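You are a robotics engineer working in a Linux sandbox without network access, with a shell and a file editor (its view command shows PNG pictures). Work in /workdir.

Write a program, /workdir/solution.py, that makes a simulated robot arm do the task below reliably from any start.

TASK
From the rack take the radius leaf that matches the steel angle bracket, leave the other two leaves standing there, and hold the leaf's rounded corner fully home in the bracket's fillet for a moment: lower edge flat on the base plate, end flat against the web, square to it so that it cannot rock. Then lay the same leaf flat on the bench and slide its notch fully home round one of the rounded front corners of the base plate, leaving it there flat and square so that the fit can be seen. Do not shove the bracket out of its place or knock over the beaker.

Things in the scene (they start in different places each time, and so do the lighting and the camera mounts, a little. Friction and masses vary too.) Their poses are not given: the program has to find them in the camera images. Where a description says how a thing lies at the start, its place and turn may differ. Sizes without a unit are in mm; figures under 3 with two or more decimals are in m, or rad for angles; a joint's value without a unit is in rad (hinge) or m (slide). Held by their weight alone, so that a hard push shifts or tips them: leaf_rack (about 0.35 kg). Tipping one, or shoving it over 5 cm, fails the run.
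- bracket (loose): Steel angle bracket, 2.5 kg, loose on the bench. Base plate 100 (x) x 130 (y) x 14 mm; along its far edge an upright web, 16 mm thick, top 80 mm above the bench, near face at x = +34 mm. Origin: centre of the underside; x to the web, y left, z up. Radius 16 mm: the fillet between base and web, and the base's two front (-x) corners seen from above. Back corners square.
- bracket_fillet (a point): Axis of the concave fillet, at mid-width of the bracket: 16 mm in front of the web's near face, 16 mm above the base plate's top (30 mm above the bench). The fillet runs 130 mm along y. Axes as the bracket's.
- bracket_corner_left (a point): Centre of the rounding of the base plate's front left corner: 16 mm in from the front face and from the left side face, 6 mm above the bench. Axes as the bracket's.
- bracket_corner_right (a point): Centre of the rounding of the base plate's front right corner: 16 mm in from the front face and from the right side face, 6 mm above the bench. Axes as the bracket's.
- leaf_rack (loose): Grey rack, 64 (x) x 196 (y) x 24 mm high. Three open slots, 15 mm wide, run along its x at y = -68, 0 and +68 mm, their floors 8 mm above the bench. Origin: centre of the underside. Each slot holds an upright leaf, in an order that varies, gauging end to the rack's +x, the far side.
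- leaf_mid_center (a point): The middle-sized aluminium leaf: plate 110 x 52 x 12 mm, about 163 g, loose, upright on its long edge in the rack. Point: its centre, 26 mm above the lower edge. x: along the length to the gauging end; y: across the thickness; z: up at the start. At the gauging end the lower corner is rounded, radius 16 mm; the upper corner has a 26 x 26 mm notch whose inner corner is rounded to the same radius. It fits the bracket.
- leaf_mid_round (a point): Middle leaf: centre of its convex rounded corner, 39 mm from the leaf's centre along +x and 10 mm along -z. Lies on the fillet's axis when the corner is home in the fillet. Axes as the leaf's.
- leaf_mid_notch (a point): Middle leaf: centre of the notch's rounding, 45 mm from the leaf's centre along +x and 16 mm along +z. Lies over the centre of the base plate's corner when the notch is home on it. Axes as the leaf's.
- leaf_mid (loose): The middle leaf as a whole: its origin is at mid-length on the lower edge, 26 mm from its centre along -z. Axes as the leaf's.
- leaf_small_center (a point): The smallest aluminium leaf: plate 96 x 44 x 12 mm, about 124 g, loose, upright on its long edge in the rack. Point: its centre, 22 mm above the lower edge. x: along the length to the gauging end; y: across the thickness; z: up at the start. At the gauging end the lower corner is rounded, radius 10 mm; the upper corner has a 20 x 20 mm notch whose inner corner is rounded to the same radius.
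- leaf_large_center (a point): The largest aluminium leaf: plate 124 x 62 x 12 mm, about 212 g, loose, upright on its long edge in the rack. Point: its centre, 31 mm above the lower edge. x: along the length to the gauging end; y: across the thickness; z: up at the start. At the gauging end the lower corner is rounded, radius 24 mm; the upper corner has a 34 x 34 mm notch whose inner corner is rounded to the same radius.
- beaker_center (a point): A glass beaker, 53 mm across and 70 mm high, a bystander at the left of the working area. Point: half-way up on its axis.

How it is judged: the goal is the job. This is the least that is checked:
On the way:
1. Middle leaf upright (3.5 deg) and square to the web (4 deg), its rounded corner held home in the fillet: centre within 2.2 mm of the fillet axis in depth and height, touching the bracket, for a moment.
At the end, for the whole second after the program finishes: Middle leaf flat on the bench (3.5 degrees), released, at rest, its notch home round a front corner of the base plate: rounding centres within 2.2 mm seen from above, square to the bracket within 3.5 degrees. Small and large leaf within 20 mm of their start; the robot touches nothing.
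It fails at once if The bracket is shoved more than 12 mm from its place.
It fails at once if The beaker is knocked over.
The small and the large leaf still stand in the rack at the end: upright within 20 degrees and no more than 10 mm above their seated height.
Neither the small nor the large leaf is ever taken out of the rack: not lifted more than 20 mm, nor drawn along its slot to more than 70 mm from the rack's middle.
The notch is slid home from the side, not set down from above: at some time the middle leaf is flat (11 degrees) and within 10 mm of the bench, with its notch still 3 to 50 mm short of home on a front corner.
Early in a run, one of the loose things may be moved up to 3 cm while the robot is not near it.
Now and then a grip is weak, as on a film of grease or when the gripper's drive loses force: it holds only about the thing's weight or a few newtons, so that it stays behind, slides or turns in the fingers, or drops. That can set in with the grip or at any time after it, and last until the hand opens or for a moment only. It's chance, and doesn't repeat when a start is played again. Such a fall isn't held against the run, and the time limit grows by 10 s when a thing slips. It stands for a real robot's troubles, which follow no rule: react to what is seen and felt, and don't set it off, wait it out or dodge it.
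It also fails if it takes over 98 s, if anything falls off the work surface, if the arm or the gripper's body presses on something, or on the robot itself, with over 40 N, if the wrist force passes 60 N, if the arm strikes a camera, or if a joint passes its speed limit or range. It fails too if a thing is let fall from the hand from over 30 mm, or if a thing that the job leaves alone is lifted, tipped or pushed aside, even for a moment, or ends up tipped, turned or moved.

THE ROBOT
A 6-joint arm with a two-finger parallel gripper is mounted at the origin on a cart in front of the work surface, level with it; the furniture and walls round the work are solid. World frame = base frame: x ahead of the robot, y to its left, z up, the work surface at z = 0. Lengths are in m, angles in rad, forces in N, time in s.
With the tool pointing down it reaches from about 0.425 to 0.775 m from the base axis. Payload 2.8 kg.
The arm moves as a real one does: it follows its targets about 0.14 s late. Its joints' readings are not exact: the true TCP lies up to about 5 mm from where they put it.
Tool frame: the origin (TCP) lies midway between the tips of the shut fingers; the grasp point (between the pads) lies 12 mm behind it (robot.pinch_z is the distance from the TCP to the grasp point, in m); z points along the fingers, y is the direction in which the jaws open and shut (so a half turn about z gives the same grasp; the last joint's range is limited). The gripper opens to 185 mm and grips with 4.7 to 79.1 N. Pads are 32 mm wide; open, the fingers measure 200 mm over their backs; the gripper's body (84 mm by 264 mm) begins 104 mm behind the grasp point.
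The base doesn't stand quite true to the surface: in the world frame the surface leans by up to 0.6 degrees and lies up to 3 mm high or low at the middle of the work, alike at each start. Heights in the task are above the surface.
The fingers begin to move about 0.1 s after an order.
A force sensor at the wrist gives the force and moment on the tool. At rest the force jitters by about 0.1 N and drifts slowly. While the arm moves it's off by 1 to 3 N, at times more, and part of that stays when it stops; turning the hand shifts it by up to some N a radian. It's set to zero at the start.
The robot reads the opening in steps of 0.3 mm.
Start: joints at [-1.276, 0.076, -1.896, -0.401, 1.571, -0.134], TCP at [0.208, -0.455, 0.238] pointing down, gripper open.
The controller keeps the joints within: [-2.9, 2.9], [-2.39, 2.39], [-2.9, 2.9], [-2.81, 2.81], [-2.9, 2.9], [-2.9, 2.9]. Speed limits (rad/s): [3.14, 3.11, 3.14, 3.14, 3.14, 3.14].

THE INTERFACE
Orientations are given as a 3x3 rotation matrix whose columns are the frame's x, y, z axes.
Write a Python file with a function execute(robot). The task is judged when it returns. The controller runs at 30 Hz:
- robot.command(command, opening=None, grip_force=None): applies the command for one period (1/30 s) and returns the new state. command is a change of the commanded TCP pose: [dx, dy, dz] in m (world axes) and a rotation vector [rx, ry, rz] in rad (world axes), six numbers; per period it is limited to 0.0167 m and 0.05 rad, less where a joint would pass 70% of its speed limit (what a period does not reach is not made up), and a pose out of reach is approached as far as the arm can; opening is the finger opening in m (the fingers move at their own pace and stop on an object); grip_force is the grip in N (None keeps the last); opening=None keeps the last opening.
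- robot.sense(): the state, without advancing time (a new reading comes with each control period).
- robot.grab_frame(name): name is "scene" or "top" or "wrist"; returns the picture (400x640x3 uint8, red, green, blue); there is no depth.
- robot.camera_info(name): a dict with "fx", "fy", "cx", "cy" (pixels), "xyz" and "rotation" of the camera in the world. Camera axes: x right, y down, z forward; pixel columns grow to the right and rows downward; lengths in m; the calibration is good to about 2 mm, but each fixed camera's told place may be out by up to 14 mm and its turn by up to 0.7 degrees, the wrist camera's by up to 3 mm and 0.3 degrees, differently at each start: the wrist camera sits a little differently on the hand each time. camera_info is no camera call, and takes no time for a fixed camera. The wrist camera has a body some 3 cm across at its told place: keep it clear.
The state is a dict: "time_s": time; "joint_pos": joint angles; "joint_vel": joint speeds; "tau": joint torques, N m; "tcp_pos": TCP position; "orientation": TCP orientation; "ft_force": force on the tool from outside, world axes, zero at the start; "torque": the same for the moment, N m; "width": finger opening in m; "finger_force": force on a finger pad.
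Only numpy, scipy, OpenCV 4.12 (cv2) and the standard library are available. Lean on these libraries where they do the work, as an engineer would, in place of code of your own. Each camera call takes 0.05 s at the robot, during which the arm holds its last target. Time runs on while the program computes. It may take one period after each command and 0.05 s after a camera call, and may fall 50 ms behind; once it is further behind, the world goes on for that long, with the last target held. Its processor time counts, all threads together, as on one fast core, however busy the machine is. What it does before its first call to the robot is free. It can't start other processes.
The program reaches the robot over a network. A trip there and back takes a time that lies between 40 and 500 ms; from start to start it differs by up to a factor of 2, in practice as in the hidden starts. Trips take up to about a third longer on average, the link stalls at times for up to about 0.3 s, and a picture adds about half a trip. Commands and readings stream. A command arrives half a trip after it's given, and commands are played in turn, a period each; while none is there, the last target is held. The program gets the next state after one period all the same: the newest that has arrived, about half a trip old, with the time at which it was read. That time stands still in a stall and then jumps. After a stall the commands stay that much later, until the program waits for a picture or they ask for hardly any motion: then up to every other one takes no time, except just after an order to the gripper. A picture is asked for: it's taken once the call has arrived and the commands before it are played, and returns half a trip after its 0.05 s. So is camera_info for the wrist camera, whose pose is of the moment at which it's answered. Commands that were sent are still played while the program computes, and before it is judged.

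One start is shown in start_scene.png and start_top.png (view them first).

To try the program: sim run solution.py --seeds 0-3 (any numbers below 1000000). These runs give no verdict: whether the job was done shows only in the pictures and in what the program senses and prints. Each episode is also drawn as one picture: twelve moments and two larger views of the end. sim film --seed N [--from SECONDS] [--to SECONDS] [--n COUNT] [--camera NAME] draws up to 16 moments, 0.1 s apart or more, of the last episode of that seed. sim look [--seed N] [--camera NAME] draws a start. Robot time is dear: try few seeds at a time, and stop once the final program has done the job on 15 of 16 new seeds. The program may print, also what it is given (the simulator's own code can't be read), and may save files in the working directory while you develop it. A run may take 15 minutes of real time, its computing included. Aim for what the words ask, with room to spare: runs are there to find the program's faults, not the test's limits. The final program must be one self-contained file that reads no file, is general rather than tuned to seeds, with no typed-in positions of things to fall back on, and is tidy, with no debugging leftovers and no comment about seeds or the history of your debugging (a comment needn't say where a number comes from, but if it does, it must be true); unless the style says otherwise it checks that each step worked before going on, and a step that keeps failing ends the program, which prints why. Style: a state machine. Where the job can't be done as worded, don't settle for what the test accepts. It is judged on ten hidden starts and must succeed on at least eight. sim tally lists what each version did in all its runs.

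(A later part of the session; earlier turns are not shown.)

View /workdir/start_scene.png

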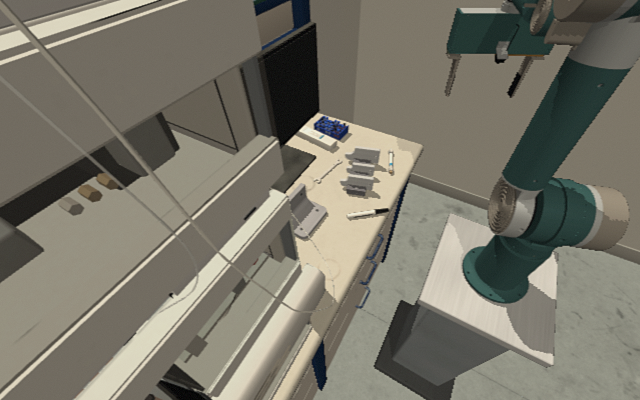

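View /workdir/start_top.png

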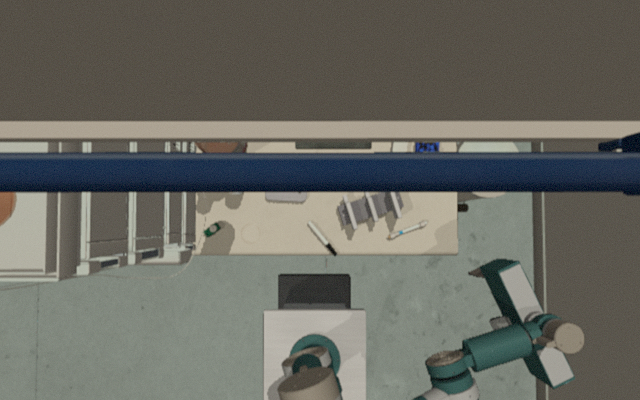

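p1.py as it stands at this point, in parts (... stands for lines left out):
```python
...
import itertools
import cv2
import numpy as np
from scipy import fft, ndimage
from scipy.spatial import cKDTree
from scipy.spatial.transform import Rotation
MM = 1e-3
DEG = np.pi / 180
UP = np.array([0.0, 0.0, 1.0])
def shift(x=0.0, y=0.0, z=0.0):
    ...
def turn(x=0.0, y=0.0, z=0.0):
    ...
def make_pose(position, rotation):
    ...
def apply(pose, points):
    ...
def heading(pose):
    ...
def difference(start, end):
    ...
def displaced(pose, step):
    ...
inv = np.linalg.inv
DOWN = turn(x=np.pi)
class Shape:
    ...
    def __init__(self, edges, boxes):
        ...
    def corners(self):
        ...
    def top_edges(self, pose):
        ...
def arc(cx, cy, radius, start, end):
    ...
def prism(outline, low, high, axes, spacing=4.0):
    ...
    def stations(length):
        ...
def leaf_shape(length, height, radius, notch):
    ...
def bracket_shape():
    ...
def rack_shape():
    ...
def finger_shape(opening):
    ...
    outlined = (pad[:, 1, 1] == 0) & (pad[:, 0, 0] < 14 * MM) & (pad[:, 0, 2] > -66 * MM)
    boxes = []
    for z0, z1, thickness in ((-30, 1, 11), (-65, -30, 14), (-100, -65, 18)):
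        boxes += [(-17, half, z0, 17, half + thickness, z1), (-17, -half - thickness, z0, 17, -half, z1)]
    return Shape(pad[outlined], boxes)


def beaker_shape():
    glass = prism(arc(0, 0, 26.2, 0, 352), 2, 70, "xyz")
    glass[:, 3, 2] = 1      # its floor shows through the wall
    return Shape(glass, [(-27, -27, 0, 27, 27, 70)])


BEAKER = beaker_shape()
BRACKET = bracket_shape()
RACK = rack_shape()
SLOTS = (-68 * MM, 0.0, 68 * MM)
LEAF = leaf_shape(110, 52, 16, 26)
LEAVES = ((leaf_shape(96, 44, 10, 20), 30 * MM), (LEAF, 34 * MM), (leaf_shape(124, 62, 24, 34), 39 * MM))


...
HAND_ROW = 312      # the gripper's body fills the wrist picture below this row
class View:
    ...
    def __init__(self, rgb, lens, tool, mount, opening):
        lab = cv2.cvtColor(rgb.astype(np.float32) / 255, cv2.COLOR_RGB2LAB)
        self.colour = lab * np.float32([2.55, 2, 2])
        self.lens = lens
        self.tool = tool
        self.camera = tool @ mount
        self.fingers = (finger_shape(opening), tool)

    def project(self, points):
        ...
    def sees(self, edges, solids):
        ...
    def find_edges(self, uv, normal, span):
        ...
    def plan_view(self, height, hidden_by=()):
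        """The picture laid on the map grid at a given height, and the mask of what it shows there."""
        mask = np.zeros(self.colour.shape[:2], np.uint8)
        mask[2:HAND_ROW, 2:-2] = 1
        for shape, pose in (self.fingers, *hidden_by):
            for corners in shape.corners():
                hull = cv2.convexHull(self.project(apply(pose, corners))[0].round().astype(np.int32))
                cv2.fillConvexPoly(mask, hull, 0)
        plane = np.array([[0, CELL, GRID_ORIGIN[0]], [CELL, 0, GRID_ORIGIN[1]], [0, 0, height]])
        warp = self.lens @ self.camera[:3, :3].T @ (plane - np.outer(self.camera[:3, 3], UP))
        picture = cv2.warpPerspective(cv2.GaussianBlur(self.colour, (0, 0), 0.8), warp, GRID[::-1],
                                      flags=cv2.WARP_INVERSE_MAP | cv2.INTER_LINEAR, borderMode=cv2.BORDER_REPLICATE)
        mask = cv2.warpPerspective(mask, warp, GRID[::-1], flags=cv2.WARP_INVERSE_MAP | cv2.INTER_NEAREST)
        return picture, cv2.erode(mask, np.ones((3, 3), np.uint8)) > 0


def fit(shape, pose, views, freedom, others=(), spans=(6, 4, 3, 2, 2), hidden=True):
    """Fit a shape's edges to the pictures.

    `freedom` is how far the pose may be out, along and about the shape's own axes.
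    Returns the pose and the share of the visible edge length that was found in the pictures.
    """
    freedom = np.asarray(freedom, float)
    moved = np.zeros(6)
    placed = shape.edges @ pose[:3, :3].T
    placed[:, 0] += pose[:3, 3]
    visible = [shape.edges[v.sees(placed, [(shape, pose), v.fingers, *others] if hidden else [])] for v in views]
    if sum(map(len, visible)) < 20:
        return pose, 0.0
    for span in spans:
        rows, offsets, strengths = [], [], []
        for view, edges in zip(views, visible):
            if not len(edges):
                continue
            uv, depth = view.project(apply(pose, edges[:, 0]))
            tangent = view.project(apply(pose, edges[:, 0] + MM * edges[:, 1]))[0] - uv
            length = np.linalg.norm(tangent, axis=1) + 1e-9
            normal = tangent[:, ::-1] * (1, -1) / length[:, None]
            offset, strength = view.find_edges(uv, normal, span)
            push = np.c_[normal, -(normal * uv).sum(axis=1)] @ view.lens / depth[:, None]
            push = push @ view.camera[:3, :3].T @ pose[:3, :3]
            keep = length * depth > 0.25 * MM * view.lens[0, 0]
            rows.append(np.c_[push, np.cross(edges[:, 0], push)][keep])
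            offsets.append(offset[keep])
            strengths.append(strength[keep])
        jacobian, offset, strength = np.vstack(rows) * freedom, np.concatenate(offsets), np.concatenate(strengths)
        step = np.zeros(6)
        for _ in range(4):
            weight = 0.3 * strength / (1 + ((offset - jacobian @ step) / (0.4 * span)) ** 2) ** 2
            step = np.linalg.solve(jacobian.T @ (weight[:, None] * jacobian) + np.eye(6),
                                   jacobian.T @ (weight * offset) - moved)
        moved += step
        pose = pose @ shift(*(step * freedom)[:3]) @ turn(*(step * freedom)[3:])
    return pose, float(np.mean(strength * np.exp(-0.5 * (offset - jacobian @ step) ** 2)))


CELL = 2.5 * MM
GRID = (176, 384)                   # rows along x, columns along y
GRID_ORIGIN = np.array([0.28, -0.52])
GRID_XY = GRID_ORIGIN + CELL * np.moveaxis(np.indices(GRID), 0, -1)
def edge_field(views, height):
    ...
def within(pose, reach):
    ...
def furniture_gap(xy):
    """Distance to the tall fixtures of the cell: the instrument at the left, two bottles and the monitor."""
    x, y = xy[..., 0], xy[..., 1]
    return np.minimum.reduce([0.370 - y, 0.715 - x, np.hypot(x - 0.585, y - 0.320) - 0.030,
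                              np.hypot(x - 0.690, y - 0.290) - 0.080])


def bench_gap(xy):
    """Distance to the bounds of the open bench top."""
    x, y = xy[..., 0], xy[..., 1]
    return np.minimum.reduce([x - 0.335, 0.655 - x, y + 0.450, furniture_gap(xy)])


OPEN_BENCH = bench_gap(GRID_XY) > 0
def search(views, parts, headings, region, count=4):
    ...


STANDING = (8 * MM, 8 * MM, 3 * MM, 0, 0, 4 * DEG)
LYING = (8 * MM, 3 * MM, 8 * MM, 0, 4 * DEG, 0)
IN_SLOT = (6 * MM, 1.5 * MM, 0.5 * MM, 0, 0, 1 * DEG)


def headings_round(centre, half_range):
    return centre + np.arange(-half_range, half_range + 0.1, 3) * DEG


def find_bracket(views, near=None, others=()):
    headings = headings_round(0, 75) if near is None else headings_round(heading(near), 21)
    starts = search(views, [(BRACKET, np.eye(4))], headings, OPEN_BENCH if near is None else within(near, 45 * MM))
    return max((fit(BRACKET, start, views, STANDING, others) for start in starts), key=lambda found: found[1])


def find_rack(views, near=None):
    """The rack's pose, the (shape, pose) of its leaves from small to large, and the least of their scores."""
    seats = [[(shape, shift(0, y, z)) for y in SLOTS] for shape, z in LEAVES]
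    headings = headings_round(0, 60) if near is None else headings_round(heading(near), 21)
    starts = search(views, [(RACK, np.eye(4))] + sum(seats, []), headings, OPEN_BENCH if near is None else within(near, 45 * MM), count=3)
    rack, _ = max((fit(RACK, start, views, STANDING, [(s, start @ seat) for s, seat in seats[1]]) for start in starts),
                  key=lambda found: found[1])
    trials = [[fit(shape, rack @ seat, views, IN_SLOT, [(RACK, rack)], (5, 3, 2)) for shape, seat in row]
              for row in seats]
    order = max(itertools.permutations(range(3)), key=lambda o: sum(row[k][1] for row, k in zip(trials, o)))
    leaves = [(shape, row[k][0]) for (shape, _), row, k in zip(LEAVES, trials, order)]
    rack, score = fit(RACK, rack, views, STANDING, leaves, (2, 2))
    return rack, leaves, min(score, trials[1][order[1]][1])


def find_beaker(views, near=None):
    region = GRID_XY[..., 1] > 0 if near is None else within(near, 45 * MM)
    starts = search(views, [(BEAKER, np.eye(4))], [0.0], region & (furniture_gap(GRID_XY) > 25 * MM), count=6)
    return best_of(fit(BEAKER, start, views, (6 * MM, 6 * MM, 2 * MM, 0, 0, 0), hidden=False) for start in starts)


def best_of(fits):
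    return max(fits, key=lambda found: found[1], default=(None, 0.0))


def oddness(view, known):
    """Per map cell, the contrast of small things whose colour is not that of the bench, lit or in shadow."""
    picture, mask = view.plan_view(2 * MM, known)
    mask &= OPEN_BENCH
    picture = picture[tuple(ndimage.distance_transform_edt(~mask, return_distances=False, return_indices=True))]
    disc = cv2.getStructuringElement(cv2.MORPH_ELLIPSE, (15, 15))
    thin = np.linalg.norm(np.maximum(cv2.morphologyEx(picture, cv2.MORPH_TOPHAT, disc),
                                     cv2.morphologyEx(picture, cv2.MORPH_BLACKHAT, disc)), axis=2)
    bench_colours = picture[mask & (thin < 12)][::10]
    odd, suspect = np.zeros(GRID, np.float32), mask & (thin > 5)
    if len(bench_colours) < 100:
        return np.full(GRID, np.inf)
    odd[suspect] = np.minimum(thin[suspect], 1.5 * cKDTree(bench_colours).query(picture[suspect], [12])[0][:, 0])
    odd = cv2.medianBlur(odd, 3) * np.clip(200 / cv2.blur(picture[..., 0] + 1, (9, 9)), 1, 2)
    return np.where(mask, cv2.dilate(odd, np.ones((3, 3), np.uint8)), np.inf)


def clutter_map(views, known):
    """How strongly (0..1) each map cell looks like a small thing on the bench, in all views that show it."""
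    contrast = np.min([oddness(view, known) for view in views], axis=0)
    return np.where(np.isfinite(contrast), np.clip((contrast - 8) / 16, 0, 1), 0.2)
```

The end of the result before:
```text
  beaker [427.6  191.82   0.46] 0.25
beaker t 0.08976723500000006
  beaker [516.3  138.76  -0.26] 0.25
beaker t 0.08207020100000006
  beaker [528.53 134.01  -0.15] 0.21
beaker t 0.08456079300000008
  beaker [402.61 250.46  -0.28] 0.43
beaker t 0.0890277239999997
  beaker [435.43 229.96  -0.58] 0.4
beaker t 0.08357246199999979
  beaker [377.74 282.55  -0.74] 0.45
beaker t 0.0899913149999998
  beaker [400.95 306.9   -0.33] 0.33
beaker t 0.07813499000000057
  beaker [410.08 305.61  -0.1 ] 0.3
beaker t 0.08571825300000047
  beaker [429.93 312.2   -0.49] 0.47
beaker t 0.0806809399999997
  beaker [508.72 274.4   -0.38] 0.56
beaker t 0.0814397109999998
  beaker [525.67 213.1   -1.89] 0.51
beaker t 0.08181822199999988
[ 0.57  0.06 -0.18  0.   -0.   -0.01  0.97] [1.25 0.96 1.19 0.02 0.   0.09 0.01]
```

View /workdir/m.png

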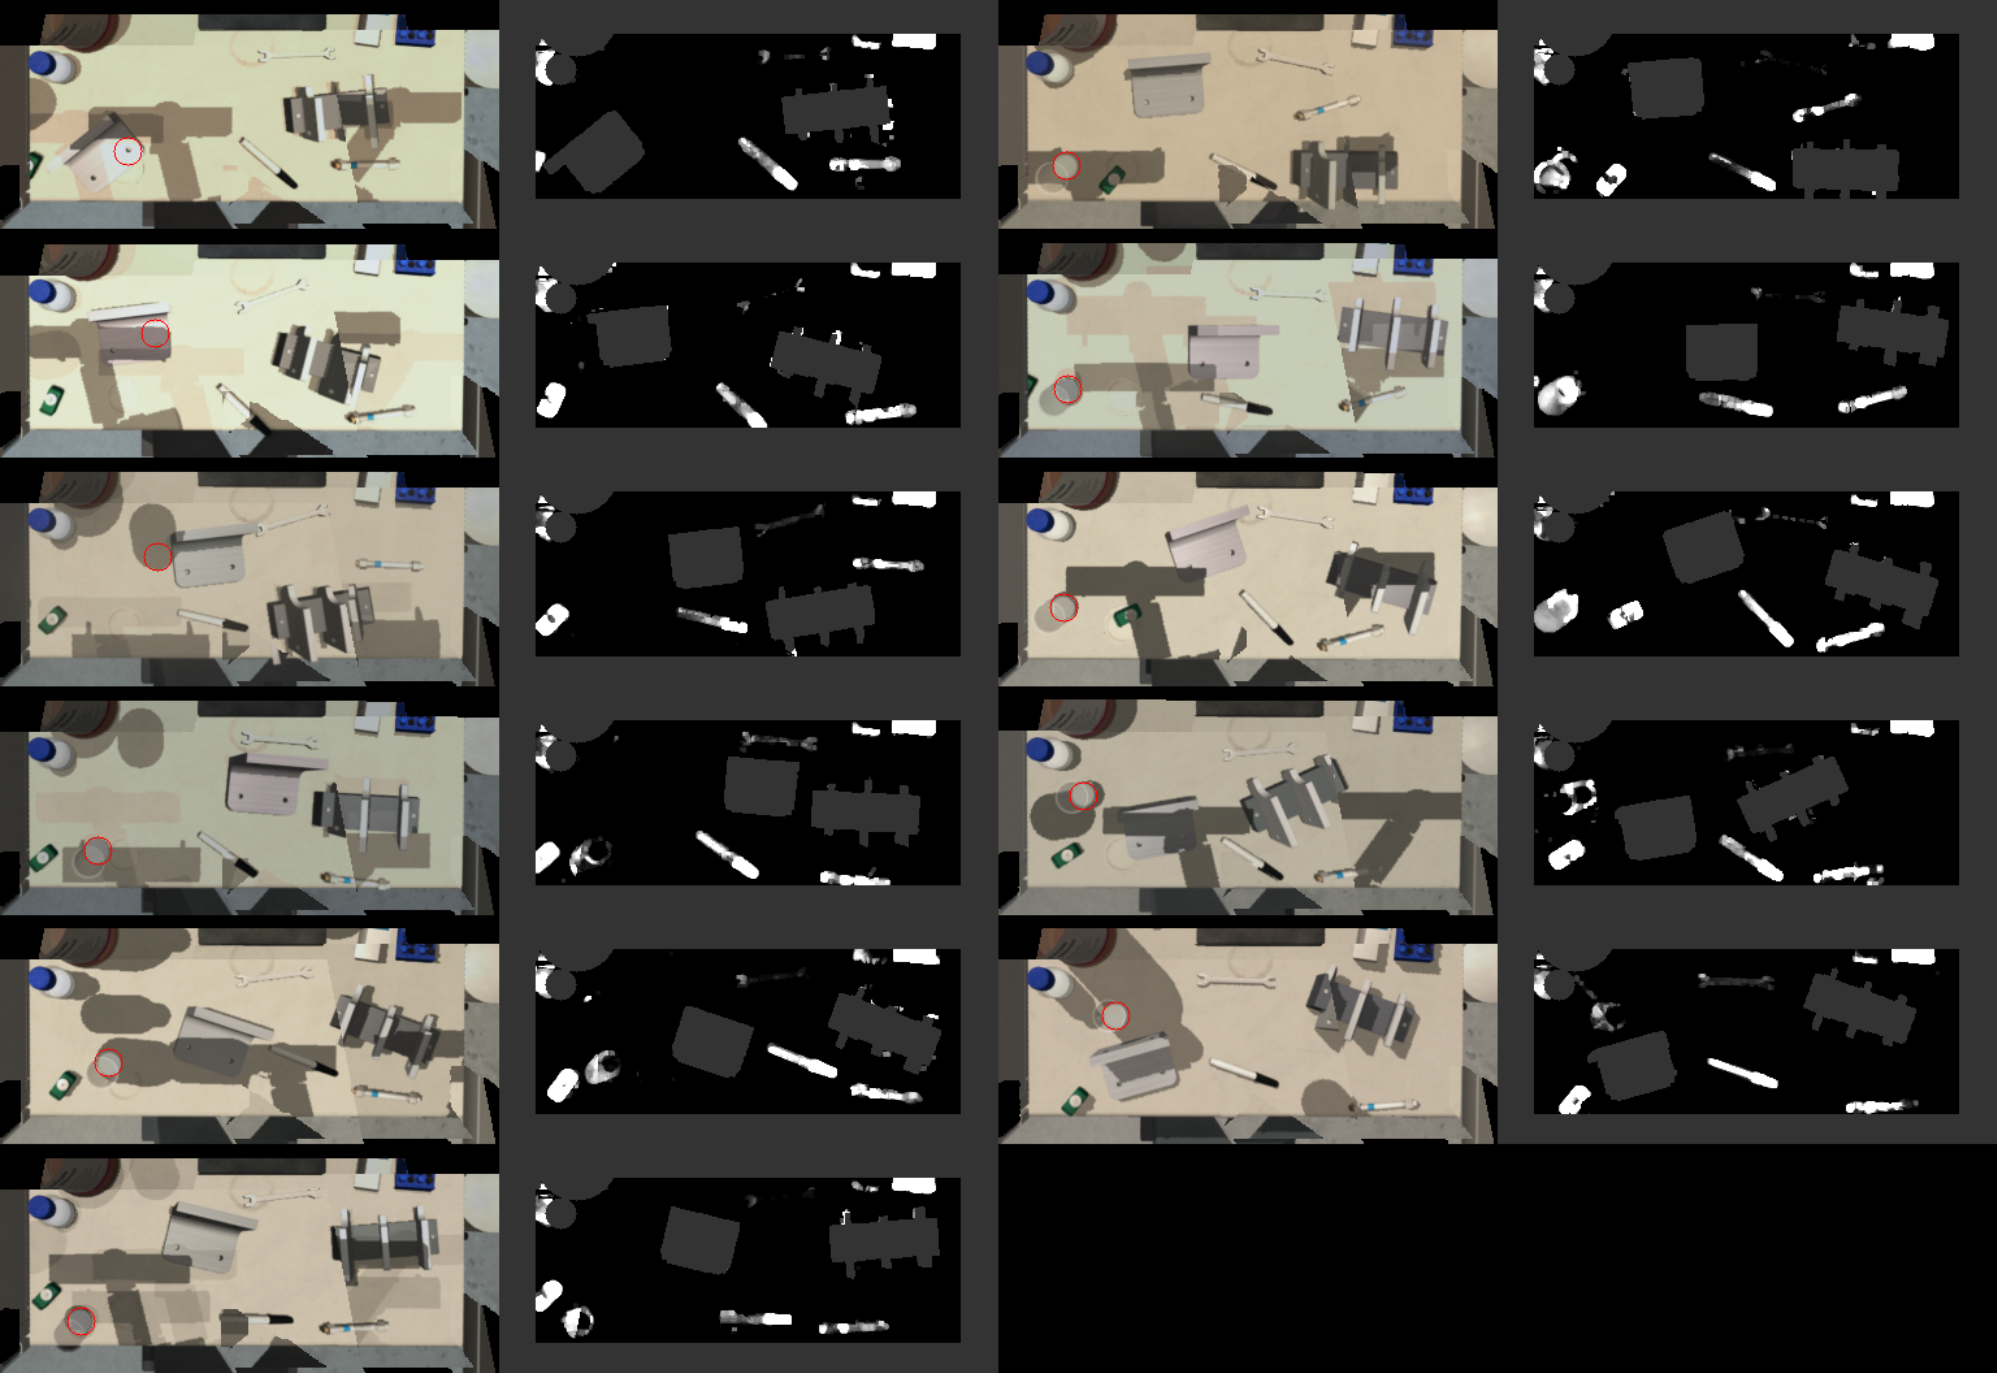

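```bash
cd /workdir; python3 - <<'E'
s=open('p1.py').read()
a=s.index("def beaker_shape");b=s.index("BRACKET = bracket_shape")
s=s[:a]+s[b:]
a=s.index("def find_beaker");b=s.index("def best_of")
s=s[:a]+s[b:]
a=s.index("def best_of");b=s.index("def oddness")
s=s[:a]+'''def find_loose_leaf(views, region, headings, others):
    """The middle leaf standing or lying on the bench or on the bracket's base plate."""
    fits = []
    for floor in (0, 14 * MM):
        for rest, freedom in ((shift(z=26 * MM), STANDING), (flat(1), LYING), (flat(-1), LYING)):
            rest = shift(z=floor) @ rest
            starts = search(views, [(LEAF, rest)], headings, region, count=2)
            fits += [fit(LEAF, start @ rest, views, freedom, others) for start in starts]
        if best_of(fits)[1] > 0.7:
            break
    return best_of(fits)


'''+s[b:]
s=s.replace("def headings_round",'''def best_of(fits):
    return max(fits, key=lambda found: found[1], default=(None, 0.0))


def flat(face):
    """Pose of the middle leaf lying at the origin with its y axis up (face 1) or down (face -1)."""
    return shift(z=6 * MM) @ turn(x=face * np.pi / 2)


def headings_round''')
s=s.replace("return max((fit(BRACKET, start, views, STANDING, others) for start in starts), key=lambda found: found[1])","return best_of(fit(BRACKET, start, views, STANDING) for start in starts)").replace("near=None, others=()","near=None")
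s=s.replace("""max((fit(RACK, start, views, STANDING, [(s, start @ seat) for s, seat in seats[1]]) for start in starts),
                  key=lambda found: found[1])""","""best_of(fit(RACK, start, views, STANDING, [(s, start @ seat) for s, seat in seats[1]]) for start in starts)""")
s=s.replace("self.fingers = (finger_shape(opening), tool)","self.hand = [(finger_shape(opening), tool)]     # the fingers, and what they hold")
s=s.replace("(self.fingers, *hidden_by)","(*self.hand, *hidden_by)").replace("[(shape, pose), v.fingers, *others]","[(shape, pose), *v.hand, *others]")
s=s.replace("np.clip((contrast - 8) / 16, 0, 1), 0.2)","np.clip((contrast - 5) / 10, 0, 1), 0)")
s=s.replace("    mask &= OPEN_BENCH\n","    mask = ndimage.binary_erosion(mask) & OPEN_BENCH\n")
open('p1.py','w').write(s)
E
cat > p2.py <<'E'


# ---------------------------------------------------------------- room to work

def patch(x0, x1, y0, y1, z=0.0, spacing=7.0):
    """Points (m) that cover a level rectangle given in mm."""
    xs, ys = (np.linspace(a, b, int(np.ceil((b - a) / spacing)) + 1) for a, b in ((x0, x1), (y0, y1)))
    return np.array([(x, y, z) for x in xs for y in ys]) * MM


HAND_HULL = np.vstack([patch(-42, 42, -132, 132, -116, 28), patch(-42, 42, -132, 132, -190, 90),
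                       patch(62, 94, 8, 40, -195, 32), patch(-45, 45, -45, 45, -330, 45)])
GAPS = ((2.5 * MM, 1.0), (7.5 * MM, 0.3), (15 * MM, 0.1), (30 * MM, 0.025))     # a gap and the cost of having less


def cells_of(points):
    index = np.round((points[..., :2] - GRID_ORIGIN) / CELL).astype(int)
    return np.clip(index[..., 0], 0, GRID[0] - 1), np.clip(index[..., 1], 0, GRID[1] - 1)


def grown(image, radius):
    size = 2 * round(radius / CELL) + 1
    return cv2.dilate(image.astype(np.float32), cv2.getStructuringElement(cv2.MORPH_ELLIPSE, (size, size)))


def height_map(solids):
    heights = np.zeros(GRID, np.float32)
    for shape, pose in solids:
        for corners in shape.corners():
            corners = apply(pose, corners)
            layer = np.zeros(GRID, np.float32)
            cv2.fillConvexPoly(layer, cv2.convexHull(np.stack(cells_of(corners)[::-1], axis=1).astype(np.int32)), 1.0)
            heights = np.maximum(heights, layer * corners[:, 2].max())
    return heights


class Room:
    """Maps of what stands on the bench. The costs take arrays of world points, (..., n, 3); 1 is a collision."""

    def __init__(self, clutter, bracket, rack_parts):
        rack, angle = height_map(rack_parts), height_map([(BRACKET, bracket)])
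        fixtures = (furniture_gap(GRID_XY) < 0) | (GRID_XY[..., 0] > 0.655)
        beside_bracket = np.maximum(clutter, (rack > 0) | fixtures)
        self.floor = {spare_bracket: np.max([cost * grown(things, gap) for gap, cost in GAPS], axis=0)
                      for spare_bracket, things in ((True, beside_bracket), (False, np.maximum(beside_bracket, angle > 0)))}
        # Clutter on the left may be the beaker; the rest lies low.
        loose = (clutter > 0.4) * np.where(GRID_XY[..., 1] > 0.05, 72 * MM, 25 * MM)
        heights = np.max([rack, angle, loose, 50 * MM * fixtures, furniture_height(GRID_XY)], axis=0)
        self.heights = [grown(heights, gap) for gap, _ in GAPS]

    def floor_cost(self, points, spare_bracket=False):
        cost = self.floor[spare_bracket][cells_of(points)]
        return cost.max(axis=-1) + 3 * cost.mean(axis=-1)

    def hand_cost(self, points):
        cells = cells_of(points)
        return 2 * np.max([cost * (points[..., 2] < heights[cells] + gap).any(axis=-1)
                           for (gap, cost), heights in zip(GAPS, self.heights)], axis=0)

    def height_along(self, points, start, end):
        """The highest thing near the points (tool frame) while the tool goes straight from start to end."""
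        way = difference(start, end)
        swept = np.array([apply(displaced(start, share * way), points) for share in np.linspace(0, 1, 30)])
        return min(float(self.heights[2][cells_of(swept)].max()), 0.1)


def reach_cost(position):
    return np.clip((0.43 - np.hypot(position[..., 0], position[..., 1])) / 0.09, 0, None) ** 2


def best_site(room, floor_points, hand_points, goal):
    """The freest place and heading on the bench, near the goal pose, for a job that needs the given points."""
    xy = GRID_XY[::5, ::5][bench_gap(GRID_XY[::5, ::5]) > 35 * MM]
    places = np.c_[xy, np.zeros(len(xy))]
    distance = np.linalg.norm(xy - goal[:2, 3], axis=1)
    places, distance = places[distance < 0.4], distance[distance < 0.4]
    best = np.inf, None
    for angle in headings_round(0, 90)[::5]:
        floor = places[:, None] + apply(turn(z=angle), floor_points)
        cost = (room.floor_cost(floor) + reach_cost(places) + 0.5 * distance + 0.03 * abs(angle - heading(goal))
                + np.clip(1 - bench_gap(floor).min(axis=1) / (15 * MM), 0, None))
        shortlist = np.argsort(cost)[:150]
        cost = cost[shortlist] + room.hand_cost(places[shortlist, None] + apply(turn(z=angle), hand_points))
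        if cost.min() < best[0]:
            best = cost.min(), shift(*places[shortlist[cost.argmin()]]) @ turn(z=angle)
    return best[1]


# ---------------------------------------------------------------- the arm

PERIOD = 1 / 30
ARM_LAG = 0.14


class Failure(Exception):
    """The job cannot go on."""


class Dropped(Exception):
    """The fingers have lost the leaf."""


class Arm:
    """Smooth and guarded motions over a slow link."""

    def __init__(self, robot):
        self.robot = robot
        self.state = robot.sense()
        self.target = self.pose()
        self.opening = self.force = None
        self.held_width = None      # while set, fingers that shut further raise Dropped
        self.trips = [0.3]
        self.stale = 0

    def pose(self):
        return make_pose(self.state["tcp_pos"], self.state["orientation"])

    def trip(self):
        return float(np.median(self.trips))

    def step(self, change=np.zeros(6)):
        before = self.state["time_s"]
        self.state = self.robot.command(change, opening=self.opening, grip_force=self.force)
        self.target = displaced(self.target, change)
        self.stale = self.stale + 1 if self.state["time_s"] == before else 0
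        if self.held_width and self.state["width"] < self.held_width - 5 * MM:
            self.held_width = None
            raise Dropped

    def wait(self, seconds):
        """Hold still until the readings are `seconds` younger than the last command."""
        until = self.state["time_s"] + self.trip() + seconds
        while self.state["time_s"] < until:
            self.step()

    def settle(self):
        """Come to rest in free air, and take the pose reached as the start of the next move."""
        self.wait(2 * ARM_LAG)
        self.target = self.pose()

    def picture(self, free=True):
        for _ in range(9):
            self.step()
        before = self.state["time_s"]
        rgb = self.robot.grab_frame("wrist")
        self.state = self.robot.sense()
        self.trips.append((self.state["time_s"] - before) / 1.5)
        if free:
            self.target = self.pose()
        return rgb

    def move(self, *poses, speed=0.4, blend=0.3):
        """Go through the poses in straight lines, rounding the corners between them."""
        changes = np.zeros((0, 6))
        overlap = 0
        for start, end in zip((self.target, *poses), poses):
            way = difference(start, end)
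            length, tilt, spin = np.linalg.norm(way[:3]), np.linalg.norm(way[3:5]), abs(way[5])
            seconds = max(1.5 * np.linalg.norm([length / speed, tilt / 0.8, spin / 1.35]), np.sqrt(6 * length / 2.0))
            count = int(seconds / PERIOD) + 2
            share = np.linspace(0, 1, count + 1)
            first = len(changes) - min(overlap, int(blend * count))
            changes = np.vstack([changes, np.zeros((first + count - len(changes), 6))])
            changes[first:] += np.outer(np.diff(share ** 2 * (3 - 2 * share)), way)
            overlap = int(blend * count)
        for change in changes:
            self.step(change)

    def nudge(self, offset):
        self.move(shift(*offset) @ self.target)

    def mean_force(self, count=4):
        forces = []
        for _ in range(count):
            self.step()
            forces.append(self.state["ft_force"])
        return np.mean(forces, axis=0)

    def touch(self, direction, reach, overrun, zero, threshold=1.5):
        """Creep along `direction` until the force against it passes the threshold; say whether it did.

        The speed is such that the arm goes about `overrun` further before the news of a touch can stop it.
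        """
        stride = np.r_[direction, 0, 0, 0] * PERIOD * overrun / (self.trip() + ARM_LAG)
        end = self.target[:3, 3] @ direction + reach
        patience = int((self.trip() + 2 * ARM_LAG) / PERIOD)
        pressed = 0
        while patience:
            arrived = self.target[:3, 3] @ direction >= end
            self.step(np.zeros(6) if arrived or self.stale > 2 or pressed else stride)
            patience -= arrived
            pressed = pressed + 1 if (zero - self.state["ft_force"]) @ direction > threshold else 0
            if pressed > 1:
                return True
        return False

    def grip(self, width, force):
        """Shut the fingers on something of the given width; say whether it is there."""
        travel = max(self.state["width"] - width, 0)
        self.opening, self.force = 0.0, force
        self.wait(0.3 + travel / 0.15)
        if abs(self.state["width"] - width) > 3 * MM:
            return False
        self.held_width = width
        return True

    def release(self, opening):
        self.held_width = None
        travel = abs(opening - self.state["width"])
        self.opening = opening
        for _ in range(int((0.15 + travel / 0.15) / PERIOD)):
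            self.step()


# ---------------------------------------------------------------- the job

FIRM, LIGHT = 30.0, 6.0         # grips: to carry the leaf, and to let it seat itself against the bracket
SURVEY = ((0.48, -0.25), (0.44, -0.07), (0.51, 0.06), (0.46, 0.18))
SURVEY_HEIGHT = 0.24
UPRIGHT_GRASP = shift(-3 * MM, 0, -1 * MM) @ DOWN       # the tool in the frame of the standing leaf
FLAT_GRASP = shift(-10 * MM, 0, 3 * MM) @ DOWN          # the tool in the frame of the spot where the leaf lies
TIP_ANGLE = 21 * DEG            # well past the 13 degrees at which the standing leaf overbalances
RUN_IN = 8 * MM                 # along each face of the notch
LEAF_POINTS = LEAF.corners()[:, :, :].reshape(-1, 3)


def spot_of(leaf):
    """The level frame on the bench under a lying leaf, and which face is up."""
    face = 1 if leaf[2, 1] > 0 else -1
    return shift(*(leaf[:3, 3] - 6 * MM * UP)) @ turn(z=heading(leaf)), face


def at_height(pose, z):
    return shift(z=z - pose[2, 3]) @ pose


def tipped(site, face, angle):
    """The leaf standing at `site`, leant over on the long edge about which it is to be laid down."""
    return site @ shift(0, -face * 6 * MM, 0) @ turn(x=face * angle) @ shift(0, face * 6 * MM, 26 * MM)


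class Corner:
    """One of the four ways in which the notch goes round a front corner, in the bracket's frame."""

    def __init__(self, side, angle, face):
        self.face = face
        self.centre = np.array([-34 * MM, side * 49 * MM, 6 * MM])
        self.notch = np.array([45 * MM, 0, 16 * MM])
        lying = turn(z=angle) @ flat(face)
        self.spot = shift(*(self.centre - apply(lying, self.notch))) @ turn(z=angle)
        self.start = shift(-RUN_IN, side * RUN_IN, 0) @ self.spot

    def error(self, bracket, leaf):
        """Distance between the rounding centres seen from above, and the angle out of square."""
        gap = apply(leaf, self.notch) - apply(bracket, self.centre)
        return np.linalg.norm(gap[:2]), abs(heading(inv(bracket @ self.spot) @ leaf))

    def cost(self, room, bracket):
        footprint = np.vstack([patch(-55, 29, -26, 26), patch(29, 55, *sorted((0, self.face * 26))),
                               patch(-27, 7, -39, 39)])
        home, start = bracket @ self.spot, bracket @ self.start
        floor = np.vstack([apply(home, footprint), apply(start, footprint)])
        hand = np.vstack([apply(spot @ FLAT_GRASP, HAND_HULL) for spot in (home, start)])
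        overhang = np.clip(-bench_gap(apply(home, footprint)).min() / (30 * MM), 0, 1)
        balance = np.clip(1 - bench_gap(home[:3, 3]) / (25 * MM), 0, None)
        return (room.floor_cost(floor, spare_bracket=True) + room.hand_cost(hand)
                + reach_cost((start @ FLAT_GRASP)[:3, 3]) + 0.15 * overhang + 2 * balance)


CORNERS = (Corner(1, 0, 1), Corner(1, -np.pi / 2, -1), Corner(-1, 0, -1), Corner(-1, np.pi / 2, 1))


class Job:
    """The state machine. Each state is a method that checks its own result and returns the next state."""

    VISITS = 5

    def __init__(self, robot):
        self.arm = Arm(robot)
        info = robot.camera_info("wrist")
        self.lens = np.array([[info["fx"], 0, info["cx"]], [0, info["fy"], info["cy"]], [0, 0, 1]])
        self.mount = inv(self.arm.pose()) @ make_pose(info["xyz"], info["rotation"])
        self.bracket = self.rack = self.leaves = self.clutter = self.room = None
        self.leaf = None            # where the middle leaf was last known to be
        self.in_hand = None         # its pose in the tool frame while it is held
        self.corner = None
        self.fillet_checked = False

    def run(self):
        state, visits = self.survey, {}
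        while state:
            name = state.__name__
            visits[name] = visits.get(name, 0) + 1
            if visits[name] > self.VISITS:
                raise Failure(f"the step '{name}' keeps failing")
            self.say(name)
            try:
                state = state()
            except Dropped:
                self.say("the leaf has slipped out of the fingers")
                self.leaf, self.in_hand = self.arm.pose() @ self.in_hand, None
                state = self.find_leaf

    def say(self, text):
        print(f"{self.arm.state['time_s']:5.1f} s  {text}")

    # ---- shared actions

    def look(self, free=True):
        rgb = self.arm.picture(free)
        view = View(rgb, self.lens, self.arm.pose(), self.mount, self.arm.state["width"])
        if self.in_hand is not None:
            view.hand.append((LEAF, view.tool @ self.in_hand))
        return view

    def rack_parts(self):
        return [(RACK, self.rack), self.leaves[0], self.leaves[2]]

    def fixed_parts(self):
        return [(BRACKET, self.bracket), *self.rack_parts()]

    def map_room(self):
        self.room = Room(self.clutter, self.bracket, self.rack_parts())

    def travel(self, goal, least=0.0):
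        """Rise, cross the bench just above whatever is in the way, and come down to the goal."""
        start = self.arm.target
        points = patch(-17, 17, *(np.array([-1, 1]) * (self.arm.state["width"] / 2 / MM + 10)))
        if self.in_hand is not None:
            points = np.vstack([points, apply(self.in_hand, LEAF.edges[::8, 0])])
        hang = max(-(points @ pose[2, :3]).min() for pose in (start, goal))
        level = max(self.room.height_along(points, start, goal) + hang + 14 * MM, goal[2, 3], least)
        self.arm.move(at_height(start, max(level, start[2, 3])), at_height(goal, level), goal)

    def slip(self, view):
        """Measure the leaf in the fingers; say whether it has moved in them or is not where it should be."""
        expected = view.tool @ self.in_hand
        hand, view.hand = view.hand, view.hand[:1]
        if abs(expected[2, 2]) > 0.7:
            freedom = 4 * MM, 0.5 * MM, 3 * MM, 0, 3 * DEG, 0
        else:
            freedom = 4 * MM, 2 * MM, 0.5 * MM, 0, 0, 3 * DEG
        seen, score = fit(LEAF, expected, [view], freedom, spans=(8, 6, 4, 3, 2, 2))
        view.hand = hand
        moved = difference(np.eye(4), inv(expected) @ seen)
        print("   in hand", np.round(moved[:3] / MM, 2), np.round(moved[3:] / DEG, 2), round(score, 2), self.arm.state["finger_force"]) #DBG
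        if score < 0.5 or np.linalg.norm(moved[:3]) > 6 * MM or np.linalg.norm(moved[3:]) > 4 * DEG:
            self.say("the leaf has moved in the fingers")
            return True
        self.in_hand = inv(view.tool) @ seen
        return False

    def set_on_surface(self, reach):
        """Lower the leaf until it bears; the light grip limits the force and lets it level itself."""
        arm = self.arm
        arm.force = LIGHT
        arm.settle()
        zero = arm.mean_force()
        z0 = arm.target[2, 3] #DBG
        touched = arm.touch(-UP, reach, 1.8 * MM, zero)
        z1 = arm.pose()[2, 3] #DBG
        arm.wait(ARM_LAG)
        print("   touch", touched, "after", round((z0 - z1) / MM, 2), "at", round(z1 / MM, 2), "now", round(arm.pose()[2, 3] / MM, 2), round(arm.target[2, 3] / MM, 2), np.round(arm.state["ft_force"] - zero, 1)) #DBG
        return touched, zero

    # ---- states

    def survey(self):
        views = []
        for x, y in SURVEY:
            self.arm.move(shift(x, y, SURVEY_HEIGHT) @ DOWN, speed=0.5)
            views.append(self.look())
        # The fingers show how the camera really sits on the hand.
        errors = []
        for view in views:
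            seen, score = fit(*view.hand[0], [view], (2 * MM,) * 3 + (0.1 * DEG, 0.1 * DEG, 0.2 * DEG),
                              spans=(8, 6, 4, 3, 2, 2), hidden=False)
            if score > 0.6:
                errors.append(difference(np.eye(4), inv(view.tool) @ seen))
        if errors:
            self.mount = inv(displaced(np.eye(4), np.median(errors, axis=0))) @ self.mount
        for view in views:
            view.camera = view.tool @ self.mount
        self.bracket, bracket_score = find_bracket(views)
        self.rack, self.leaves, rack_score = find_rack(views)
        print("   ", np.round(self.bracket[:3, 3] / MM, 1), round(heading(self.bracket) / DEG, 1), round(bracket_score, 2), np.round(self.rack[:3, 3] / MM, 1), round(rack_score, 2), "trip", self.arm.trip()) #DBG
        if min(bracket_score, rack_score) < 0.4:
            self.say("the bracket or the rack was not seen clearly")
            return self.survey
        self.leaf = self.leaves[1][1]
        self.clutter = clutter_map(views, self.fixed_parts() + [self.leaves[1]])
        self.map_room()
        return self.inspect_rack

    def inspect_rack(self):
        """Look at the rack again from close by: it may have been moved."""
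        self.arm.opening = 0.11
        self.travel(at_height(self.leaf @ shift(x=-25 * MM) @ UPRIGHT_GRASP, 0.115))
        rack, leaves, score = find_rack([self.look()], self.rack)
        print("   ", np.round(rack[:3, 3] / MM, 1), round(score, 2), np.round(leaves[1][1][:3, 3] / MM, 1)) #DBG
        if score < 0.55:
            self.say("the middle leaf was not recognised in the rack")
            self.arm.opening = 0.185
            return self.survey
        self.rack, self.leaves, self.leaf = rack, leaves, leaves[1][1]
        self.map_room()
        return self.pick_upright

    def pick_upright(self):
        arm = self.arm
        grasp = self.leaf @ UPRIGHT_GRASP
        arm.opening = 36 * MM
        self.travel(shift(z=45 * MM) @ grasp)
        arm.move(grasp, speed=0.15)
        arm.settle()
        arm.move(grasp)
        if not arm.grip(12 * MM, FIRM):
            return self.find_leaf
        self.in_hand = inv(arm.pose()) @ self.leaf
        arm.move(shift(z=24 * MM) @ arm.target, speed=0.1)
        return self.lay_down if self.fillet_checked else self.inspect_bracket

    def fillet_pose(self):
        """The leaf home in the fillet, as near the bracket's middle as leaves room for the hand."""
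        def cost(y):
            tool = self.bracket @ shift(-21 * MM, y, 40 * MM) @ UPRIGHT_GRASP
            tail = apply(self.bracket, patch(-90, -55, y / MM - 8, y / MM + 8))
            return (self.room.hand_cost(apply(tool, HAND_HULL)) + self.room.floor_cost(tail, spare_bracket=True)
                    + reach_cost(tool[:3, 3]) + 2 * abs(y))
        return self.bracket @ shift(-21 * MM, min(np.arange(-50, 51, 10) * MM, key=cost), 40 * MM)

    def inspect_bracket(self):
        """Look at the bracket and its surroundings again: they may have been moved."""
        self.travel(self.fillet_pose() @ shift(-20 * MM, 0, 80 * MM) @ inv(self.in_hand))
        view = self.look()
        if self.slip(view):
            return self.put_down
        bracket, score = find_bracket([view], self.bracket)
        print("   ", np.round(bracket[:3, 3] / MM, 1), round(heading(bracket) / DEG, 1), round(score, 2)) #DBG
        if score < 0.45:
            self.say("the bracket was not recognised")
            return self.inspect_bracket
        self.bracket = bracket
        self.clutter = np.maximum(self.clutter, clutter_map([view], self.fixed_parts()))
        self.map_room()
        return self.gauge_fillet

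    def gauge_fillet(self):
        arm = self.arm
        home = self.fillet_pose()
        forward = home[:3, 0]
        standoff = shift(-6 * MM, 0, 8 * MM)
        arm.move(at_height(home @ shift(x=-15 * MM) @ inv(self.in_hand), arm.target[2, 3]),
                 home @ standoff @ inv(self.in_hand), speed=0.2)
        view = self.look()
        if self.slip(view):
            return self.put_down
        bracket, score = fit(BRACKET, self.bracket, [view], STANDING)
        print("   ", np.round(bracket[:3, 3] / MM, 1), round(heading(bracket) / DEG, 1), round(score, 2)) #DBG
        if score > 0.45:
            home, self.bracket = bracket @ inv(self.bracket) @ home, bracket
        arm.move(home @ shift(-3 * MM, 0, 6 * MM) @ inv(self.in_hand))
        touched, zero = self.set_on_surface(12 * MM)
        if touched:
            arm.nudge(0.5 * MM * UP)
            arm.wait(ARM_LAG)
            zero = arm.mean_force()
            p0 = arm.pose()[:3, 3] #DBG
            touched = arm.touch(forward, 7 * MM, 1.0 * MM, zero, 2.0)
            print("   web", touched, (arm.pose()[:3, 3] - p0) @ forward / MM) #DBG
        if touched:
            arm.nudge(-0.9 * MM * UP)
            view = self.look(free=False)
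            force = arm.mean_force() - zero
            print("   hold", -force @ forward, force[2], np.round(arm.state["torque"], 3)) #DBG
            touched = not self.slip(view) and -force @ forward > 0.7 and force[2] > 0.7
            print("   ", difference(home, arm.pose() @ self.in_hand) * ([1e3] * 3 + [57] * 3)) #DBG
        self.fillet_checked = touched
        arm.force = FIRM
        arm.move(shift(*(-8 * MM * forward + 6 * MM * UP)) @ arm.target, speed=0.05)
        return self.lay_down if touched else self.put_down

    def lay_down(self):
        """Stand the leaf on one long edge, lean it on the lower finger and let that finger lower it."""
        arm = self.arm
        print("    corners", [round(float(c.cost(self.room, self.bracket)), 2) for c in CORNERS]) #DBG
        self.corner = min(CORNERS, key=lambda corner: corner.cost(self.room, self.bracket))
        face = self.corner.face
        leaning = tipped(np.eye(4), face, TIP_ANGLE) @ UPRIGHT_GRASP
        site = best_site(self.room, patch(-58, 58, *sorted((face * 18, -face * 76)), spacing=10),
                         apply(leaning, HAND_HULL), self.bracket @ self.corner.start @ shift(y=face * 32 * MM))
        site = at_height(site, self.bracket[2, 3])
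        self.travel(shift(z=7 * MM) @ tipped(site, face, TIP_ANGLE) @ inv(self.in_hand))
        arm.settle()
        zero = arm.mean_force()
        z0 = arm.target[2, 3] #DBG
        touched = arm.touch(-UP, 14 * MM, 1.2 * MM, zero)
        print("   lay touch", touched, (z0 - arm.pose()[2, 3]) / MM, np.round(site[:3, 3] / MM), heading(site) / DEG) #DBG
        arm.move(arm.pose())
        foot = arm.target @ self.in_hand @ shift(0, -face * 6 * MM, -26 * MM)
        pivot = shift(*foot[:3, 3]) @ turn(z=heading(site))
        height = (inv(foot) @ arm.target)[2, 3]
        along = (inv(foot) @ arm.target)[0, 3]
        arm.held_width = self.in_hand = None
        # Per stage: the lower fingertip's distance from the edge and its height, the hand's lean, the opening.
        first = np.array([height * np.sin(TIP_ANGLE), height * np.cos(TIP_ANGLE), TIP_ANGLE, 12 * MM])
        last = np.array([56 * MM, 6 * MM, 12 * DEG, 70 * MM])
        for share in np.linspace(0, 1, 55)[1:]:
            out, up, lean, arm.opening = first + (last - first) * share ** 2 * (3 - 2 * share)
            tool = pivot @ shift(along, -face * out, up) @ turn(x=face * lean) @ shift(y=face * arm.opening / 2) @ DOWN
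            arm.step(difference(arm.target, tool))
        self.leaf = pivot @ shift(y=-face * 26 * MM) @ flat(face)
        return self.find_leaf

    def put_down(self):
        """The grip is not to be trusted: set the leaf on a free part of the bench and let go."""
        raise Failure("put down")

    def find_leaf(self):
        """Look where the leaf was last known to be, then round about, and go on from how it rests."""
        arm = self.arm
        arm.held_width = self.in_hand = None
        above = shift(*self.leaf[:2, 3], 0) @ turn(z=heading(self.leaf))
        arm.move(shift(z=25 * MM) @ arm.target, at_height(above @ shift(x=-30 * MM) @ DOWN, 0.07))
        view = self.look()
        leaf, score = find_loose_leaf([view], within(self.leaf, 60 * MM), headings_round(heading(self.leaf), 30),
                                      self.fixed_parts())
        print("   leaf", np.round(difference(self.leaf, leaf) * ([1e3] * 3 + [57] * 3), 1), round(score, 2)) #DBG
        if score < 0.55:
            raise Failure("the leaf is lost")
        self.leaf = leaf
        if leaf[2, 2] > 0.7:
            return self.pick_upright
        return self.pick_flat

    def pick_flat(self):
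        arm = self.arm
        spot, face = spot_of(self.leaf)
        self.corner = min((c for c in CORNERS if c.face == face), key=lambda c: c.cost(self.room, self.bracket))
        grasp = spot @ FLAT_GRASP
        arm.opening = 64 * MM
        arm.move(shift(z=25 * MM) @ grasp, shift(z=3 * MM) @ grasp, speed=0.2)
        arm.settle()
        z0 = arm.target[2, 3] #DBG
        touched = arm.touch(-UP, 10 * MM, 0.7 * MM, arm.mean_force())
        print("   finger touch", touched, (arm.pose()[2, 3] - spot[2, 3]) / MM, arm.pose()[2, 3] / MM) #DBG
        self.leaf = shift(z=arm.pose()[2, 3] - spot[2, 3]) @ self.leaf
        arm.move(at_height(grasp, arm.pose()[2, 3] + 2 * MM))
        if not arm.grip(52 * MM, FIRM):
            return self.find_leaf
        self.in_hand = inv(arm.pose()) @ self.leaf
        return self.slide_home

    def slide_home(self):
        arm, corner = self.arm, self.corner
        lying = flat(corner.face)
        self.travel(shift(z=20 * MM) @ self.bracket @ corner.start @ lying @ inv(self.in_hand))
        view = self.look()
        if self.slip(view):
            return self.put_down
        bracket, score = fit(BRACKET, self.bracket, [view], STANDING)
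        print("   ", np.round(bracket[:3, 3] / MM, 1), round(heading(bracket) / DEG, 1), round(score, 2)) #DBG
        if score > 0.45:
            self.bracket = bracket
        arm.move(shift(z=6 * MM) @ self.bracket @ corner.start @ lying @ inv(self.in_hand), speed=0.1)
        arm.settle()
        zero = arm.mean_force()
        z0 = arm.target[2, 3] #DBG
        touched = arm.touch(-UP, 12 * MM, 0.7 * MM, zero)
        print("   bench", touched, (z0 - arm.pose()[2, 3]) / MM) #DBG
        home = self.bracket @ corner.spot @ lying
        lengthwise, sideways = home[:3, 0], home[:3, 2]
        level = arm.pose()[2, 3] + 0.3 * MM
        arm.move(at_height(arm.target, level),
                 at_height(home @ shift(-2 * MM, 0, -2 * MM) @ inv(self.in_hand), level), speed=0.02, blend=0)
        for direction in (sideways, lengthwise):
            arm.settle()
            zero = arm.mean_force()
            p0 = arm.pose()[:3, 3] #DBG
            touched = arm.touch(direction, 5 * MM, 0.5 * MM, zero)
            print("   face", touched, (arm.pose()[:3, 3] - p0) @ direction / MM, np.round(arm.state["ft_force"] - zero, 1)) #DBG
            arm.nudge(direction * ((arm.pose()[:3, 3] - arm.target[:3, 3]) @ direction - 0.1 * MM))
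        self.leaf = arm.target @ self.in_hand
        arm.release(60 * MM)
        self.in_hand = None
        arm.move(shift(z=50 * MM) @ arm.target, speed=0.2)
        return self.check_fit

    def check_fit(self):
        view = self.look()
        bracket, bracket_score = fit(BRACKET, self.bracket, [view], STANDING, [(LEAF, self.leaf)])
        leaf, leaf_score = fit(LEAF, self.leaf, [view], LYING, [(BRACKET, bracket)])
        gap, skew = self.corner.error(bracket, leaf)
        print("   ", np.round(bracket[:3, 3] / MM, 1), round(heading(bracket) / DEG, 1), bracket_score, leaf_score, leaf[2, 3] / MM) #DBG
        self.say(f"the notch is {gap / MM:.1f} mm from home and {skew / DEG:.1f} degrees out of square")
        return None


def execute(robot):
    try:
        Job(robot).run()
    except Failure as failure:
        print(f"Giving up: {failure}.")
E
python3 - <<'E'
s=open('/workdir/p1.py').read()
s=s.replace('''def bench_gap''','''def furniture_height(xy):
    small_bottle = np.hypot(xy[..., 0] - 0.585, xy[..., 1] - 0.320) < 0.030
    return np.where(small_bottle, 0.1, 1.0) * (furniture_gap(xy) < 0)


def bench_gap''')
open('/workdir/p1.py','w').write(s)
E
cat > hook.py <<'E'


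import pickle as _pk
_LOG = {'views': [], 'steps': [], 'says': []}
_look = Job.look
def _l(self, free=True):
    v = _look(self, free); _LOG['views'].append(dict(rgb=_LOG.pop('rgb'), tool=v.tool, mount=self.mount, lens=self.lens, t=self.arm.state['time_s'], width=self.arm.state['width'], in_hand=self.in_hand, bracket=self.bracket, leaf=self.leaf)); return v
Job.look = _l
_pic = Arm.picture
def _p(self, free=True):
    _LOG['rgb'] = _pic(self, free); return _LOG['rgb']
Arm.picture = _p
_st = Arm.step
def _s(self, change=np.zeros(6)):
    try: _st(self, change)
    finally: _LOG['steps'].append((self.target, self.state))
Arm.step = _s
_init = Job.__init__
def _i(self, robot):
    _LOG['job'] = self; _init(self, robot)
Job.__init__ = _i
_ex = execute
def execute(robot):
    np.set_printoptions(precision=2, suppress=True, linewidth=150)
    tag = int(abs(robot.camera_info('top')['xyz'][0]) * 1e6); print('tag', tag)
    try: _ex(robot)
    finally:
        j = _LOG.pop('job'); _LOG.update(clutter=j.clutter, bracket=j.bracket, rack=j.rack)
        _pk.dump(_LOG, open(f'd/run_{tag}.pkl', 'wb'))
E
cat > mk.sh <<'E'
cat p1.py p2.py | grep -v '#DBG' > solution.py; cat p1.py p2.py hook.py > dev.py
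E
sh mk.sh; sim run dev.py --seeds 5
```

```text
seed 5: ran (24.81 s, 0.89 s of it while the program computed)
  peaks (forces smoothed over 0.04 s; joint_speed as a share of its limit): {'wrist_N': 13.96, 'joint_speed': 0.26}
  printed:
    tag 380976
      0.0 s  survey
        [512.2 179.2  -3.5] 6.8 0.8 [ 463.6 -190.2   -5.2] 0.71 trip 0.25
      6.6 s  inspect_rack
        [ 463.8 -192.1   -1.7] 0.74 [ 444.7 -256.5   32.6]
      9.7 s  pick_upright
     12.7 s  inspect_bracket
       in hand [-2.41  0.16 -1.22] [ 0.   -0.81 -0.  ] 0.76 29.963380694389343
        [510.8 180.2  -0.4] 6.8 0.79
     15.4 s  gauge_fillet
       in hand [ 0.97  0.14 -0.74] [-0.   -1.75  0.  ] 0.72 29.96326893568039
        [510.8 180.1  -0.2] 6.9 0.7
       touch True after 4.56 at 40.85 now 39.08 38.78 [-1.5 -0.3  6.9]
       web True 3.173798627680617
       hold 0.027936555577568432 7.320625010041034 [-0.36  0.65  0.13]
       in hand [-1.47  0.12 -0.38] [-0.   -1.47 -0.  ] 0.72 5.999956838786602
        [-0.49 -1.05 -2.07  0.18 -1.41 -0.08]
     23.3 s  put_down
    Giving up: put down.
seed 5 drawn, picture: /workdir/pics/film_15_5.png
1 run
```

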